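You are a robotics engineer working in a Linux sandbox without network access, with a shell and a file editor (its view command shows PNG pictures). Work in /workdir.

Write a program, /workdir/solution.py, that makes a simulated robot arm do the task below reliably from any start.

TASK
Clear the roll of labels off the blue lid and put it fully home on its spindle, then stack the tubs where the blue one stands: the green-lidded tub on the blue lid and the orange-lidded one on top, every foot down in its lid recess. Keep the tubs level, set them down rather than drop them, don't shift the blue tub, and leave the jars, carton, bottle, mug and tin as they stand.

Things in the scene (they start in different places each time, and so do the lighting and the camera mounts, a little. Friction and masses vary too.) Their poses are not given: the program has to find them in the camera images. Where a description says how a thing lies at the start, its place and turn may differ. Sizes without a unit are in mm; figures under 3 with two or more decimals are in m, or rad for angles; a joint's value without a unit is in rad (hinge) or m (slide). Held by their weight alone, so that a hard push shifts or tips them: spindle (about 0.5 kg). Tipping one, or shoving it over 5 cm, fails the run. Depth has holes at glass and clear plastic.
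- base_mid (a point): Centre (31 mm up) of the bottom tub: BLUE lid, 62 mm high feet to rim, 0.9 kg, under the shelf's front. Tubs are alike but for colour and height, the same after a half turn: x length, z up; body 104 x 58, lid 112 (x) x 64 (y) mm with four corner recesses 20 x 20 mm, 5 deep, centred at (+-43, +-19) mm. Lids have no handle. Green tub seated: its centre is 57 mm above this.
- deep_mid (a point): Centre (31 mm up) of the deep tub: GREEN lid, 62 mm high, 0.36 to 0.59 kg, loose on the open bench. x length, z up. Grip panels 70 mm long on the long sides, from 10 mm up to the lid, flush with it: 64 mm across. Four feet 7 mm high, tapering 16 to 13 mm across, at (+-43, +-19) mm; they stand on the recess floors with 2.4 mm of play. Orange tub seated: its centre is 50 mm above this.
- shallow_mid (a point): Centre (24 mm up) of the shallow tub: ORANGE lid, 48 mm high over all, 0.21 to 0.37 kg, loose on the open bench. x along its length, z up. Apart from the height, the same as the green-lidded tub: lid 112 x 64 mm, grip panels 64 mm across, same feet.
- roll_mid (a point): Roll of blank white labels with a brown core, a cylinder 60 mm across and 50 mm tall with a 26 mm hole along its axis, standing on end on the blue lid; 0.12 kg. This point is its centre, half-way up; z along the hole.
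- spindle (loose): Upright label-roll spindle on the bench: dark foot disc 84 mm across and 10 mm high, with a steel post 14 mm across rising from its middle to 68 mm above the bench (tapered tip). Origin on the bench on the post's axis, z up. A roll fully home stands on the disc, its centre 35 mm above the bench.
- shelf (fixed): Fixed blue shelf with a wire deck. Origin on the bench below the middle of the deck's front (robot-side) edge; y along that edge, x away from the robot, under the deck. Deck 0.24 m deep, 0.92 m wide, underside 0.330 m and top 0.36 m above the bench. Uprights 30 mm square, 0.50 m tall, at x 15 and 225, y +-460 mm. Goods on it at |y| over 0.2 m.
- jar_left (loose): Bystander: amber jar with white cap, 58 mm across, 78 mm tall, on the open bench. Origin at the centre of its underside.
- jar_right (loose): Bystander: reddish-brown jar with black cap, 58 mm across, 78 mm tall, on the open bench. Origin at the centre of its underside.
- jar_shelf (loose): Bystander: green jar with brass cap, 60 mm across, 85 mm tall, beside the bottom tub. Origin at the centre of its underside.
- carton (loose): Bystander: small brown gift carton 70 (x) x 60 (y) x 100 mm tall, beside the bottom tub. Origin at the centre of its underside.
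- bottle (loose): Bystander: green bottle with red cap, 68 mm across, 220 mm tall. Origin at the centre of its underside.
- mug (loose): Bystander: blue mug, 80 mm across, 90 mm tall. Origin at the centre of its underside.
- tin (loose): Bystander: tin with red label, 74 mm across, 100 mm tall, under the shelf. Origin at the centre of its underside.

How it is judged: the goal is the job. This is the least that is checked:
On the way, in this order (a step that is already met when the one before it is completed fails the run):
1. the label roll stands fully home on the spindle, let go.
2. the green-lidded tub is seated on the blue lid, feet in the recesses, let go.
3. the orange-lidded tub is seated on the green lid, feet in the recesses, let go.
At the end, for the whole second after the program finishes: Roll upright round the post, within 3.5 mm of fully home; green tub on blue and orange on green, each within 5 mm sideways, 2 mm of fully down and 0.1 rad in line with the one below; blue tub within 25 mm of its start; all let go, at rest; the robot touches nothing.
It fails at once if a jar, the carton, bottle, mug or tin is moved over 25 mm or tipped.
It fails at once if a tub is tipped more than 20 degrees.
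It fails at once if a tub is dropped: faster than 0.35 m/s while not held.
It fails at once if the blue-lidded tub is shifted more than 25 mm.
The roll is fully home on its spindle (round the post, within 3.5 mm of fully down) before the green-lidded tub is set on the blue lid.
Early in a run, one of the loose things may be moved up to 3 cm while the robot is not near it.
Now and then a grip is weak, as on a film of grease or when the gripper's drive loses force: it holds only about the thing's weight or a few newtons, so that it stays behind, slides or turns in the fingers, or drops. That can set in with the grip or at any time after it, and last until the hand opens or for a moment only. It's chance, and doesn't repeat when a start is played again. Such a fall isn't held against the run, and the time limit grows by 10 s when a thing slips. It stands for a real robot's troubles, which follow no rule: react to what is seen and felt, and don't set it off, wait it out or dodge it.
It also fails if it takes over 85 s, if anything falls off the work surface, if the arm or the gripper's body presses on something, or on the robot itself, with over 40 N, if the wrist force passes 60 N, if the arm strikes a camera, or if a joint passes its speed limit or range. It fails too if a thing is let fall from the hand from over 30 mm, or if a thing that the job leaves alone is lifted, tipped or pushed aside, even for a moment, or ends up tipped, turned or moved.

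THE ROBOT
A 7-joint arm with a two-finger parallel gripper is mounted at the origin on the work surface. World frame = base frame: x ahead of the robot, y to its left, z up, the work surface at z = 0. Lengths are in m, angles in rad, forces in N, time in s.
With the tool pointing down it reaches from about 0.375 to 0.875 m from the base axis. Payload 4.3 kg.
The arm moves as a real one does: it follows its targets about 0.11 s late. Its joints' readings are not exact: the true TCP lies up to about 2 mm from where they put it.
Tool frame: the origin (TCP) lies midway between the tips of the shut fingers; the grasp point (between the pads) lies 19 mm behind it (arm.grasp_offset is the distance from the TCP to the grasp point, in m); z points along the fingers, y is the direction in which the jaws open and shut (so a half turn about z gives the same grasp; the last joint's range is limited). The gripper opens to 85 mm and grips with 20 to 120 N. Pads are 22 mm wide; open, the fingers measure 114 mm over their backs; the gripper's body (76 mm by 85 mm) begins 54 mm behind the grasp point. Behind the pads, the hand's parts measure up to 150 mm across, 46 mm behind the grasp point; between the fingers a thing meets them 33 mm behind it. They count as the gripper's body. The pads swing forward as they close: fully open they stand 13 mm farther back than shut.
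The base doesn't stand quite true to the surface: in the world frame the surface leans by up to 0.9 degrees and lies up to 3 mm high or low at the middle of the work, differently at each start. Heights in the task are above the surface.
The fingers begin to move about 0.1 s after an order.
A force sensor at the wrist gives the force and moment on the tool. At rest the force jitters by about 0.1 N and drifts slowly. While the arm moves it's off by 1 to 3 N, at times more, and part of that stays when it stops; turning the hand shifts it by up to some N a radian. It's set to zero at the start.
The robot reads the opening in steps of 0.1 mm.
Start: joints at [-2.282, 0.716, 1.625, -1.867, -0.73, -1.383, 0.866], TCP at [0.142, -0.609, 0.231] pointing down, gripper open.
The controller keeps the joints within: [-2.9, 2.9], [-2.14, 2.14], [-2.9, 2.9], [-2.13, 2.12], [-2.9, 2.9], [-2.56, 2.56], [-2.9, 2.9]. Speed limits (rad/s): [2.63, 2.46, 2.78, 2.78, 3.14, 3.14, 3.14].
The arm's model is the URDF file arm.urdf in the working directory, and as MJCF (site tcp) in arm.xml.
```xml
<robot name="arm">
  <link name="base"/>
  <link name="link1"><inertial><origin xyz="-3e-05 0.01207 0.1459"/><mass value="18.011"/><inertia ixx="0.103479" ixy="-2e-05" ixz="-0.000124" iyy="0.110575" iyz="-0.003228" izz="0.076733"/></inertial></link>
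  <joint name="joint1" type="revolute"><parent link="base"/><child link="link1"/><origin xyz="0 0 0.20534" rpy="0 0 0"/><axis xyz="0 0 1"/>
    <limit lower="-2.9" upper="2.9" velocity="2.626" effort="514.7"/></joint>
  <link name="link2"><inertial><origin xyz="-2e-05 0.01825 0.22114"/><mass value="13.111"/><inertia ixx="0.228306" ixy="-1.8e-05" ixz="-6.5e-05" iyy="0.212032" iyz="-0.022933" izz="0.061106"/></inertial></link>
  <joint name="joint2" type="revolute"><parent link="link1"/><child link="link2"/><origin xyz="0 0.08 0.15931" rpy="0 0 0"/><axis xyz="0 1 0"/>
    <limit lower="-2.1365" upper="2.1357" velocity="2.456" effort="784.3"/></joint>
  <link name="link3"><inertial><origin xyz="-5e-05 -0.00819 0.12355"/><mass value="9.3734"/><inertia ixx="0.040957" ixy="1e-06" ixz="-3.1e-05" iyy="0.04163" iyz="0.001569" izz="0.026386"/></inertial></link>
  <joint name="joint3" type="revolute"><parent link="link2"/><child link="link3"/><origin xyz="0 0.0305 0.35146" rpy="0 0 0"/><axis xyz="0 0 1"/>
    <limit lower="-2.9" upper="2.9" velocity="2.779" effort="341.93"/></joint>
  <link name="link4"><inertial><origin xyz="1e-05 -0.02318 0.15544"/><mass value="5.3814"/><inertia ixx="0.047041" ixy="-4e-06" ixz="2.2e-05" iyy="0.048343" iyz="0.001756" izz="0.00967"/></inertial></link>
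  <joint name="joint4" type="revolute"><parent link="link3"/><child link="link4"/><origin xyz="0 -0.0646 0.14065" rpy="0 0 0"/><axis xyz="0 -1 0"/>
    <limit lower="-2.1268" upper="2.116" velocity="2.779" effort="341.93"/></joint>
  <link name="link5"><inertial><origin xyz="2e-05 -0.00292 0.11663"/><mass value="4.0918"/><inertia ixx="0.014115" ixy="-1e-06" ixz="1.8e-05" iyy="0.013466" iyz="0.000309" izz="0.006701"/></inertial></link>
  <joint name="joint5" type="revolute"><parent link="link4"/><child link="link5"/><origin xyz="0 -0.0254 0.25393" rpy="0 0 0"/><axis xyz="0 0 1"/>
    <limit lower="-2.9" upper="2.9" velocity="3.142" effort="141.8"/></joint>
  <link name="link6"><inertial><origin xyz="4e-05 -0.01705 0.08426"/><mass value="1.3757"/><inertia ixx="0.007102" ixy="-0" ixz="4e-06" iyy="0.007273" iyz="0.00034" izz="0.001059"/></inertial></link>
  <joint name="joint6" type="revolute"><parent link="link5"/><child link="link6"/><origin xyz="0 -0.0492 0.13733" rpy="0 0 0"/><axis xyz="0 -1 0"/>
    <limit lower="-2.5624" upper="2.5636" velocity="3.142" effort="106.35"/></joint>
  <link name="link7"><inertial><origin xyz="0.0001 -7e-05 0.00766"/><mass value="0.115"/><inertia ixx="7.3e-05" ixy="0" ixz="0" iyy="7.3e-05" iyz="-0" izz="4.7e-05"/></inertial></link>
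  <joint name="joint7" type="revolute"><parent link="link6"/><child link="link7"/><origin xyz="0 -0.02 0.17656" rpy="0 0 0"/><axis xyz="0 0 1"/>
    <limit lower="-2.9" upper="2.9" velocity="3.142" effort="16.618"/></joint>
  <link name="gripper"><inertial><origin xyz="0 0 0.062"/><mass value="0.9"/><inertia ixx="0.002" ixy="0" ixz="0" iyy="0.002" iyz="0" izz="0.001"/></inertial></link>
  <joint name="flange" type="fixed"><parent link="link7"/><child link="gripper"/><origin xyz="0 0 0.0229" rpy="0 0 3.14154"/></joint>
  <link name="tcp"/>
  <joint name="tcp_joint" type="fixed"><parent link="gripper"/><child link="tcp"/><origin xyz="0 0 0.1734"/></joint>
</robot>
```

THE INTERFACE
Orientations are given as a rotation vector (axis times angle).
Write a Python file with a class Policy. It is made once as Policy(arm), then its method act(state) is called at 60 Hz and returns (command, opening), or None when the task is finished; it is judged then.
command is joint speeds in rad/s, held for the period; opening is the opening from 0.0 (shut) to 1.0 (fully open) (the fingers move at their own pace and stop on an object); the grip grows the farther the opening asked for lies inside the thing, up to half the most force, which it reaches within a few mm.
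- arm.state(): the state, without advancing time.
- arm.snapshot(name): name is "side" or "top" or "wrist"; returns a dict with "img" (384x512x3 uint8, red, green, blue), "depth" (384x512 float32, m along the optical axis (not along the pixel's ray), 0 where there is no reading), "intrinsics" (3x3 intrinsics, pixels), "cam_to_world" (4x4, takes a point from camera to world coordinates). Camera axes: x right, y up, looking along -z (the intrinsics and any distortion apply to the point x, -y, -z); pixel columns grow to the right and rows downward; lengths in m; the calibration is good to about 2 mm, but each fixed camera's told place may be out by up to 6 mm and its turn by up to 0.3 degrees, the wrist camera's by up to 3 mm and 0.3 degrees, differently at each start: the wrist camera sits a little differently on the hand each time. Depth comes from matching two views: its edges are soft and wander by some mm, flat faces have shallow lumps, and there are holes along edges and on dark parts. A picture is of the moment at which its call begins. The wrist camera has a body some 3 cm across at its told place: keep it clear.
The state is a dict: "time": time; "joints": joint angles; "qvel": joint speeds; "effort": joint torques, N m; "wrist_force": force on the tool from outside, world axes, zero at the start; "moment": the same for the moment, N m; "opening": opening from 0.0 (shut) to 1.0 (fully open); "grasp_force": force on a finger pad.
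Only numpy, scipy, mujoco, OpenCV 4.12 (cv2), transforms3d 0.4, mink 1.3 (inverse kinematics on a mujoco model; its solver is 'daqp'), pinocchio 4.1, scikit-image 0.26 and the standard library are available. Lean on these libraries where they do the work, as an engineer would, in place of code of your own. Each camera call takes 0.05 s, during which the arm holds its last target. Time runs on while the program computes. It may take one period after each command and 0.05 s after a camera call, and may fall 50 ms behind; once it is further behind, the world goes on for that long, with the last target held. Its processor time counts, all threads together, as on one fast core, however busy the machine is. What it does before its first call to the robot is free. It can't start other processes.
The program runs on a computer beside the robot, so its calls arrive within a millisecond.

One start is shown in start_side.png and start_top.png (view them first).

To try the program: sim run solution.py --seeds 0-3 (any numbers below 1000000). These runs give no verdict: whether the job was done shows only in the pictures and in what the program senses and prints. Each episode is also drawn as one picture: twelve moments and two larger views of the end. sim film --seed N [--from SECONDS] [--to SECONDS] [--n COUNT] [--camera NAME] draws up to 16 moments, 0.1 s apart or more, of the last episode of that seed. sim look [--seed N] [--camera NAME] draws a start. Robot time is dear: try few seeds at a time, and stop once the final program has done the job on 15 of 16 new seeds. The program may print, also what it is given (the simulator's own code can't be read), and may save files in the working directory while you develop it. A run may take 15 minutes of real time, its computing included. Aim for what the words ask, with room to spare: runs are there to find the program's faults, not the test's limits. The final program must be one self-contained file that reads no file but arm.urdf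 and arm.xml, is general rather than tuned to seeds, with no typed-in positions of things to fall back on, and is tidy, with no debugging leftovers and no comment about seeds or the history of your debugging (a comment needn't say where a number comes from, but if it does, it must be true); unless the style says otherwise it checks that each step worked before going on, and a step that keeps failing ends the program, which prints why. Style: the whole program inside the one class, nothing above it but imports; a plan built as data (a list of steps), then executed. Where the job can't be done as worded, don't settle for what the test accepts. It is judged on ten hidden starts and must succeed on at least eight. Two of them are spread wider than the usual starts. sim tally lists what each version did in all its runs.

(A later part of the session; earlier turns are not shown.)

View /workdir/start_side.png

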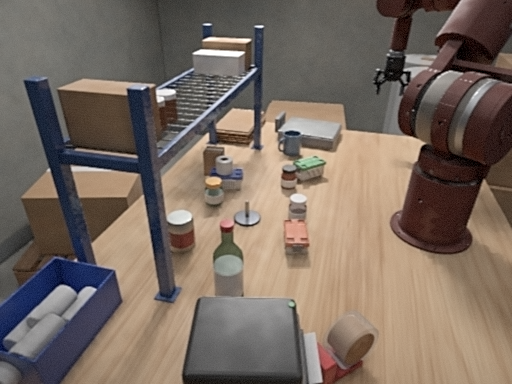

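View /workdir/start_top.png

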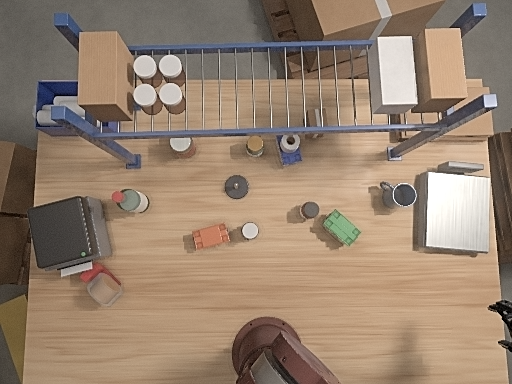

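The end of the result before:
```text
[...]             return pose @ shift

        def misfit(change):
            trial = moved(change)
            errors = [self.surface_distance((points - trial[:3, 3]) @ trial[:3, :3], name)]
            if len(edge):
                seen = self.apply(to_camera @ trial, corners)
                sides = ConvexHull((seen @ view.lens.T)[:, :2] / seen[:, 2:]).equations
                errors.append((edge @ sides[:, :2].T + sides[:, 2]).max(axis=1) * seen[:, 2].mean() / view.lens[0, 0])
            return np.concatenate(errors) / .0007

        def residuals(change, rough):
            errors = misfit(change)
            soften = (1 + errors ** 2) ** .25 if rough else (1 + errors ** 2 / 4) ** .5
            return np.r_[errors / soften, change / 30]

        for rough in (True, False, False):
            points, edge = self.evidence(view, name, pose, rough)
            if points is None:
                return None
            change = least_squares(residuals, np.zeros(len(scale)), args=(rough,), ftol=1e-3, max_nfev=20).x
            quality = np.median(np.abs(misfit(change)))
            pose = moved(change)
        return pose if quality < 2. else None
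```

```bash
cd /workdir && cat -n solution.py | sed -n 1,420p
```

```bash
cd /workdir && cat -n solution.py | sed -n 420,830p
```

```bash
cd /workdir && cat -n solution.py | sed -n 830,1250p; cat dev/ed.py
```

```text
     1	import itertools
     2	from types import SimpleNamespace
     3	
     4	import cv2
     5	import mink
     6	import mujoco
     7	import numpy as np
     8	from scipy import ndimage
     9	from scipy.interpolate import CubicSpline
    10	from scipy.optimize import least_squares
    11	from scipy.spatial import ConvexHull, cKDTree
    12	from scipy.spatial.transform import Rotation
    13	
    14	
    15	class Policy:
    16	    """Puts the label roll on its spindle, then stacks the tubs under the shelf.
    17	
    18	    The shelf forbids a vertical hand at the stack, so things are carried with the hand
    19	    tilted about its jaw axis and the wrist camera on the low side. A tub that cannot be
    20	    reached that way is first moved and turned with whatever grasp does reach it.
    21	
    22	    Geometry is in the bench frame (z is height above the bench). A thing's pose is a 4x4
    23	    matrix at the middle of its top face (for the spindle, of its disc). A hand pose is
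    24	    (x, y, z, yaw, tilt, swivel): the TCP, the heading of the fingers, their lean from
    25	    vertical, and the angle of joint 3, which sets where the elbow is.
    26	    """
    27	
    28	    class Fault(Exception):
    29	        """A step did not work."""
    30	
    31	    class NoWay(Fault):
    32	        """No clear path was found, and the arm has not moved."""
    33	
    34	    RATE = 60
    35	    JOBS = (("roll", "spindle"), ("green", "blue"), ("orange", "green"))
    36	    MAX_FAULTS = 5
    37	
    38	    # Things: length, width, height.
    39	    SIZE = {"blue": (.112, .064, .062), "green": (.112, .064, .062), "orange": (.112, .064, .048),
    40	            "roll": (.060, .060, .050), "spindle": (.084, .084, .010)}
    41	    TUBS = ("blue", "green", "orange")
    42	    LOOSE = ("spindle", "roll", "green", "orange")
    43	    LID_THICKNESS = .013
    44	    RECESS_DEPTH = .005
    45	    POST_LENGTH = .058
    46	    # Ranges of log(red / green) and log(green / blue).
    47	    COLOUR = {"blue": (-.7, .1, -1.2, -.14), "green": (-1., -.1, .12, .9), "orange": (.31, .9, .13, .9),
    48	              "roll": (-.1, .13, -.1, .14), "spindle": (-.12, .15, -.12, .15)}
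    49	    CLUTTER_TOP = .235
    50	
    51	    # Hand and arm.
    52	    OPEN = .9
    53	    STROKE = .085
    54	    FIRM_GRIP = 30.       # N; a sound grip reads about 60
    55	    SWIVELS = (-1.1, -.6, -.1, .4, .9, 1.4)   # elbow left for near work; up or right to clear the shelf
    56	    JOINT_SPEED = np.array([2.63, 2.46, 2.78, 2.78, 3.14, 3.14, 3.14])
    57	    TILTS = np.radians([28, 32, 36, 40, 44])
    58	    ROLL_TILTS = np.radians([28, 32, 36, 40, 44, 22, 10])
    59	    TURNING_TILTS = np.radians([0, 15, -15, 30, -30, 42])
    60	    STANDOFF = .07
    61	    HOVER = .016
    62	    ROOM = .02            # clearance beyond which nothing is gained
    63	    TIGHT = .004          # least clearance accepted
    64	    # Spheres (x, y, z, radius) that cover the hand, in the tool frame, and the arm's links.
    65	    HAND = np.array(
    66	        [(x, s * .046, z, .009) for s in (-1, 1) for x in (-.004, .004) for z in (-.016, -.034)]
    67	        + [(0, s * y, z, r) for s in (-1, 1) for y, z, r in
    68	           ((.047, -.049, .014), (.057, -.065, .014), (.055, -.088, .015), (.055, -.11, .014), (.026, -.08, .022))]
    69	        + [(0, 0, z, .042) for z in (-.115, -.145, -.175)]
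    70	        + [(0, 0, z, .034) for z in (-.21, -.24, -.27, -.3)])
    71	    LINKS = {"link2": np.array([(0, .03, z, .09) for z in (.2, .28, .36)]),
    72	             "link3": np.array([(0, y, .14, .088) for y in (-.04, .025)]
    73	                               + [(.062 * np.cos(a), y, .14 + .062 * np.sin(a), .03)
    74	                                  for y in (-.088, .073) for a in np.arange(8) * np.pi / 4]),
    75	             "link4": np.array([(0, -.025, z, .067) for z in (.12, .17, .22, .27, .31)]),
    76	             "link5": np.array([(0, y, .137, .063) for y in (-.025, .025)]
    77	                               + [(.044 * np.cos(a), y, .137 + .044 * np.sin(a), .021)
    78	                                  for y in (-.065, .065) for a in np.arange(8) * np.pi / 4])}
    79	    CAMERA_RADIUS = .024
    80	
    81	    # ------------------------------------------------------------------ plan and executor
    82	
    83	    def __init__(self, arm):
    84	        self.arm = arm
    85	        self.model = mujoco.MjModel.from_xml_path("arm.xml")
    86	        self.config = mink.Configuration(self.model)
    87	        self.tcp_task = mink.FrameTask("tcp", "site", position_cost=1., orientation_cost=.3)
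    88	        self.swivel_task = mink.PostureTask(self.model, cost=np.eye(7)[2])
    89	
    90	        self.state = None
    91	        self.joints = None            # joint target: the integral of the commands
    92	        self.pose = None              # hand pose that the joint target stands for
    93	        self.opening = 1.
    94	        self.bench = np.eye(4)        # bench frame -> base frame
    95	        self.top_fix = np.eye(4)      # the top camera's told world -> bench frame
    96	        self.overview = None          # the top view taken before the arm moved
    97	        self.shelf = None
    98	        self.goods_front = 0.         # how far back the goods on the shelf begin
    99	        self.camera = None            # wrist camera -> tool frame
   100	        self.hand = None
   101	        self.jaw_offset = 0.          # where the wrist camera sees the middle between the jaws
   102	        self.things = {}
   103	        self.placed = set()
   104	        self.dead_ends = []           # hand poses to or from which no way was found
   105	        self.clutter = np.empty((0, 3))
   106	        self.obstacles = None
   107	        self.held = None              # what is in the hand, how it lies there and where it came from
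   108	
   109	        self.plan = self.build_plan()
   110	        self.commands = self.execute()
   111	
   112	    def build_plan(self):
   113	        """The steps, each with its arguments and the index to resume at if it fails."""
   114	        plan = [(self.survey, (), 0), (self.unfold, (), 1), (self.register, (), 2)]
   115	        for job in self.JOBS:
   116	            first = len(plan)
   117	            plan += [(step, job, first) for step in
   118	                     (self.find, self.make_reachable, self.pick, self.carry, self.seat, self.check)]
   119	        return plan + [(self.withdraw, (), len(plan)), (self.review, (), len(plan) + 1)]
   120	
   121	    def execute(self):
   122	        index, faults = 0, {}
   123	        while index < len(self.plan):
   124	            step, args, resume = self.plan[index]
   125	            label = " ".join((step.__name__,) + args[:1])
   126	            try:
   127	                if not self.placed.intersection(args[:1]):
   128	                    yield from step(*args)
   129	                index += 1
   130	            except self.Fault as fault:
   131	                self.say(f"{label}: {fault}")
   132	                faults[resume] = faults.get(resume, 0) + 1
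   133	                yield from self.recover()
   134	                if self.held:
   135	                    self.say(f"giving up: the {self.held.name} cannot be put down safely")
   136	                    return
   137	                if faults[resume] >= self.MAX_FAULTS:
   138	                    self.say(f"giving up: '{label}' keeps failing ({fault})")
   139	                    return
   140	                index = resume
   141	        self.say("done")
   142	
   143	    def act(self, state):
   144	        self.state = state
   145	        if self.joints is None:
   146	            self.joints = np.array(state["joints"])
   147	        command = next(self.commands, None)
   148	        return None if command is None else (command, self.opening)
   149	
   150	    def say(self, text):
   151	        print(f"{self.state['time']:5.1f} s  {text}")
   152	
   153	    # ------------------------------------------------------------------ steps
   154	
   155	    def survey(self):
   156	        """Find the bench, the shelf and the things while the arm is out of the way."""
   157	        yield from self.wait(.02)
   158	        self.top_fix = self.levelling(self.view("top")) @ self.top_fix
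   159	        self.bench = np.linalg.inv(self.top_fix)
   160	        self.camera = np.linalg.inv(self.bench @ self.tool_now()) @ self.arm.snapshot("wrist")["cam_to_world"]
   161	        self.hand = np.vstack([self.HAND, [*self.camera[:3, 3], self.CAMERA_RADIUS]])
   162	        top = self.overview = self.view("top")
   163	        self.locate_shelf(top)
   164	        self.spot(top, "blue")
   165	        if "blue" not in self.things:
   166	            raise self.Fault("the blue tub is not in sight")
   167	        for name in self.LOOSE:
   168	            self.spot(top, name)
   169	        self.absorb(top)
   170	
   171	    def unfold(self):
   172	        """Swing into the working posture, above the bench and in front of the stack."""
   173	        self.map_obstacles()
   174	        goal = self.lookout(self.things["blue"][1, 3])
   175	        end = self.solve(goal)
   176	        s = np.linspace(0, 1, 21)[:, None]
   177	        paths = [self.joints + s * (end - self.joints) - 4 * s * (1 - s) * rise * np.eye(7)[1]
   178	                 for rise in (.45, .55, .35, .65)]
   179	        path = max(paths, key=lambda qs: min(2 * self.ROOM, *map(self.body_clearance, qs)))
   180	        yield from self.follow(path, speed=.7)
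   181	        self.pose = goal
   182	
   183	    def register(self):
   184	        """Level the bench by the wrist camera and slide the top camera's map onto what it sees."""
   185	        yield from self.wait(.15)
   186	        self.bench = self.bench @ np.linalg.inv(self.levelling(self.view("wrist")))
   187	        self.pose = self.hand_pose(self.tool_at(self.joints), self.pose)
   188	        cell, slack, maps = .002, 10, []
   189	        for view in (self.overview, self.view("wrist")):
   190	            points = view.points[view.smooth & ~view.hand]
   191	            points = points[(points[:, 2] > .04) & (points[:, 2] < .125)]
   192	            seen = np.histogram2d(*points[:, :2].T, bins=(250, 350), range=((.3, .8), (-.35, .35)))[0] > 0
   193	            maps.append(ndimage.gaussian_filter(ndimage.binary_closing(seen, iterations=2).astype(np.float32), 4))
   194	        match = cv2.matchTemplate(maps[1], maps[0][slack:-slack, slack:-slack], cv2.TM_CCORR)
   195	        shift = self.upright([*(np.array(np.unravel_index(match.argmax(), match.shape)) - slack) * cell, 0], 0)
   196	        self.top_fix, self.shelf = shift @ self.top_fix, shift @ self.shelf
   197	        self.clutter = self.apply(shift, self.clutter)
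   198	        self.things = {name: shift @ pose for name, pose in self.things.items()}
   199	
   200	    def find(self, name, base):
   201	        """Refresh the picture of the bench, searching from above for whatever is not known."""
   202	        self.look_around()
   203	        for side in (np.clip(self.pose[1], -.3, .3), 0, -.25, .25):
   204	            if name in self.things and base in self.things:
   205	                return
   206	            self.map_obstacles()
   207	            yield from self.travel(self.lookout(side))
   208	            yield from self.wait(.15)
   209	            self.look_around()
   210	        if name not in self.things or base not in self.things:
   211	            raise self.Fault(f"cannot find the {base if name in self.things else name}")
   212	
   213	    def make_reachable(self, name, base):
   214	        """Move a thing to an open spot if no grasp suits both where it is and where it must go."""
   215	        tilts = self.tilts_for(name, base)
   216	        direct = self.best_grasp(name, tilts)
   217	        if direct and direct.room >= .6 * self.ROOM:
   218	            return
   219	        other = self.best_grasp(name, dict.fromkeys(self.TURNING_TILTS, .8 * self.ROOM), (0, .018, -.018), self.SWIVELS)
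   220	        if direct and not (other and other.room > direct.room + self.TIGHT):
   221	            return
   222	        if other is None:
   223	            raise self.Fault("no grasp is both clear and within reach")
   224	        self.say(f"moving the {name} to an open spot first")
   225	        yield from self.grab(name, (yield from self.approach(name, other)))
   226	        yield from self.put_aside(next(iter(tilts)))
   227	
   228	    def pick(self, name, base):
   229	        grasp = yield from self.approach(name, self.best_grasp(name, self.tilts_for(name, base)))
   230	        if not self.confirm_home(name, base):
   231	            yield from self.grab(name, grasp)
   232	
   233	    def carry(self, name, base):
   234	        """Bring the held thing to where it and its base are both in the wrist camera's view."""
   235	        self.map_obstacles()
   236	        room, seat = self.best_seat(name, base, self.held.grip)
   237	        if room < self.TIGHT:
   238	            self.dead_ends.append(self.held.grasp)
   239	            raise self.Fault(f"no room for the hand at the {base}")
   240	        hover = self.raised(seat, self.HOVER + self.sink(name))
   241	        yield from self.travel(self.way_out(hover, .02), blame=self.held.grasp)
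   242	        self.held.free_height = self.pose[2]
   243	
   244	    def seat(self, name, base):
   245	        """Line the held thing up on its base by sight and lower it until it is felt to be home."""
   246	        for attempt, nudge in enumerate(((0, 0), (0, 0), (0, .0025), (0, -.0025), (.0025, 0), (-.0025, 0))):
   247	            yield from self.wait(.25)
   248	            wrist = self.view("wrist")
   249	            self.measure_grip(wrist)
   250	            if name == "roll":
   251	                self.spot(wrist, base)
   252	            self.refine(wrist, base, "z" if attempt == 1 else "", required=name == "roll")
   253	            seat = self.nearest(self.seats(name, base, self.held.grip, self.pose), self.pose)
   254	            seat[:2] += nudge
   255	            above = self.raised(seat, self.sink(name) + .008)
   256	            if self.rate([above, seat], planning=False) < self.TIGHT:
   257	                yield from self.carry(name, base)
   258	                continue
   259	            yield from self.line(above, speed=.1)
   260	            yield from self.settle()
   261	            short = yield from self.lower(seat, careful=self.sink(name))
   262	            if short < (.006 if name == "roll" else .0032):
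   263	                yield from self.let_go()
   264	                return
   265	            self.say(f"the {name} stopped {short * 1000:.1f} mm short of home")
   266	            yield from self.line(above)
   267	            yield from self.line(self.way_out(above, .028))
   268	        raise self.Fault("it will not go home")
   269	
   270	    def check(self, name, base):
   271	        """See that the thing, now let go, stands where it should."""
   272	        yield from self.wait(.1)
   273	        self.refine(self.view("wrist"), name, "xyz")
   274	        if not self.confirm_home(name, base):
   275	            raise self.Fault("it is not seated")
   276	
   277	    def withdraw(self):
   278	        yield from self.line(self.backed(self.pose, .04))
   279	
   280	    def review(self):
   281	        """See that the green tub was still seated when the orange one went on."""
   282	        yield from self.wait(.3)
   283	        self.placed.discard("green")
   284	        if not self.confirm_home("green", "blue"):
   285	            raise self.Fault("the green tub has been unseated")
   286	
   287	    def recover(self):
   288	        """End up with an open hand clear of everything, without dropping what is still held."""
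   289	        for _ in range(3 if self.pose is not None else 0):
   290	            yield from self.wait(.1)
   291	            self.pose = self.hand_pose(self.tool_at(self.joints), self.pose)
   292	            self.pose[5] = self.joints[2]
   293	            try:
   294	                if not self.held:
   295	                    self.map_obstacles()
   296	                    if self.clearance([self.pose])[0] < self.ROOM / 2:
   297	                        yield from self.line(self.way_out(self.pose, self.STANDOFF))
   298	                elif not self.gripping():
   299	                    self.held = None
   300	                    yield from self.let_go()
   301	                    yield from self.wait(.4)
   302	                elif np.linalg.norm(self.pose[:2] - self.held.grasp[:2]) < .01:
   303	                    yield from self.set_down(self.held.place)
   304	                else:
   305	                    yield from self.line(self.raised(self.pose, max(0., self.held.free_height - self.pose[2])))
   306	                    yield from self.put_aside(self.TILTS[2])
   307	                return
   308	            except self.Fault as fault:
   309	                self.say(f"recovering: {fault}")
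   310	
   311	    # ------------------------------------------------------------------ handling
   312	
   313	    def approach(self, name, grasp):
   314	        """Go to the grasp's standoff and measure the thing from there."""
   315	        if grasp is None:
   316	            raise self.Fault("no grasp is both clear and within reach")
   317	        self.opening = self.OPEN
   318	        self.map_obstacles()
   319	        yield from self.travel(grasp.standoff, blame=grasp.pose)
   320	        yield from self.wait(.2)
   321	        wrist = self.view("wrist")
   322	        self.spot(wrist, name)
   323	        self.refine(wrist, name, "xyz")
   324	        for support in ("blue", "spindle") if name == "roll" else ():
   325	            if self.apart(name, support) < .06:
   326	                self.refine(wrist, support, "z", required=False)
   327	        self.absorb(wrist)
   328	        return grasp
   329	
   330	    def grab(self, name, grasp):
   331	        """Grip a thing, lift it a little and see that it came along."""
   332	        self.map_obstacles(without=name)
   333	        pose = self.nearest(self.grasps(name, grasp.tilt, grasp.slide, grasp.pose), grasp.pose)
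   334	        entry = pose + .65 * (grasp.standoff - grasp.pose)
   335	        if self.rate([entry, pose], planning=False) < max(self.TIGHT, grasp.room / 2) - .001:
   336	            raise self.Fault("there is less room than there seemed")
   337	        yield from self.line(entry)
   338	        yield from self.line(pose, speed=.12, max_force=12.)
   339	        yield from self.squeeze(name)
   340	        tool = self.tool_now()
   341	        lift = self.HOVER + .003 + (self.POST_LENGTH if self.apart(name, "spindle") < .015 else 0)
   342	        place = max(self.symmetries(name, self.things.pop(name), pose), key=lambda copy: copy[:3, 1] @ tool[:3, 1])
   343	        grip = np.linalg.inv(tool) @ place
   344	        grip[:3, :3] = Rotation.align_vectors((0, 1, 0), grip[:3, 1])[0].as_matrix() @ grip[:3, :3]
   345	        self.held = SimpleNamespace(name=name, grip=grip, grasp=pose, place=place, free_height=pose[2] + lift)
   346	        yield from self.line(self.raised(pose, lift), speed=.1)
   347	        yield from self.wait(.15)
   348	        self.measure_grip(self.view("wrist"))
   349	        if (grip[:3, 3] - self.held.grip[:3, 3]) @ tool[2, :3] > .004:
   350	            raise self.Fault("it slid in the fingers")
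   351	        if self.state["grasp_force"] < self.FIRM_GRIP:
   352	            raise self.Fault("the grip is weak")
   353	        self.jaw_offset = np.clip(self.held.grip[1, 3], -.004, .004)
   354	
   355	    def apart(self, name, other):
   356	        return np.linalg.norm(self.things[name][:2, 3] - self.things[other][:2, 3]) if other in self.things else np.inf
   357	
   358	    def confirm_home(self, name, base):
   359	        """Mark a thing as placed if its last measured pose is seated on its base."""
   360	        offset = np.linalg.inv(self.home(name, base)) @ self.things[name]
   361	        aside, up = np.linalg.norm(offset[:2, 3]), offset[2, 3]
   362	        turn = abs(np.arcsin(offset[1, 0])) if name in self.TUBS else 0.
   363	        lean = np.linalg.norm(offset[:2, 2])
   364	        limits = (.0045, .002, .08, .03) if name in self.TUBS else (.009, .0035, 1., .08)
   365	        if aside < .02:
   366	            self.say(f"{name} on {base}: {aside * 1000:.1f} mm aside, {up * 1000:.1f} mm up, "
   367	                     f"turned {turn:.3f} rad, leaning {lean:.3f} rad")
   368	        if np.all(np.array([aside, abs(up), turn, lean]) < limits):
   369	            self.placed.add(name)
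   370	        return name in self.placed
   371	
   372	    def put_aside(self, tilt):
   373	        """Set the held thing down on a nearby open spot where a grasp of this tilt can reach it."""
   374	        self.map_obstacles()
   375	        for _ in range(3):
   376	            down, place = self.open_spot(tilt)
   377	            try:
   378	                yield from self.travel(self.raised(down, self.HOVER + .008), blame=down)
   379	                break
   380	            except self.NoWay:
   381	                pass
   382	        else:
   383	            raise self.Fault("no clear way to an open spot")
   384	        self.held.grasp, self.held.place = down, place
   385	        wrist = self.view("wrist")
   386	        around = wrist.points[::4, ::4][wrist.smooth[::4, ::4]]
   387	        around = around[np.all(np.abs(around - (*place[:2, 3], 0)) < (.12, .12, .007), axis=1)]
   388	        place[2, 3] += np.median(around[:, 2]) if len(around) else 0.
   389	        yield from self.set_down(place)
   390	
   391	    def set_down(self, place):
   392	        """Lower the held thing to a pose just below it, allowing for how it now lies in the hand."""
   393	        yield from self.wait(.1)
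   394	        try:
   395	            self.measure_grip(self.view("wrist"))
   396	            doubt = 0.
   397	        except self.Fault:
   398	            doubt = self.HOVER
   399	        down = self.hand_pose(place @ np.linalg.inv(self.held.grip), self.pose, self.held.grip)
   400	        yield from self.line(self.raised(down, np.clip(self.pose[2] - down[2], 0, .01 + doubt)), speed=.1)
   401	        yield from self.settle()
   402	        yield from self.lower(down, fastest=.005 if doubt else .05)
   403	        yield from self.let_go()
   404	
   405	    def lower(self, goal, careful=0., fastest=.05):
   406	        """Go down until something is touched; returns how far above the goal that happened.
   407	
   408	        The arm is stiff and lags, so it creeps near the goal and near the height `careful`
   409	        above it, and flinches at the touch."""
   410	        yield from self.wait(.05)
   411	        height, forces = self.pose[2] - goal[2], [self.state["wrist_force"][2]]
   412	        while height > -.005:
   413	            gap = min(height, abs(height - careful))
   414	            height -= np.clip(5 * (gap - .003), .005, fastest) / self.RATE
   415	            self.pose[2] = goal[2] + height
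   416	            yield self.step_to(self.solve(self.pose, self.joints))
   417	            forces.append(self.state["wrist_force"][2])
   418	            if forces[-1] - min(forces[-10:]) > 3. or forces[-1] - forces[0] > 8.:
   419	                break
   420	            if not self.gripping():
```

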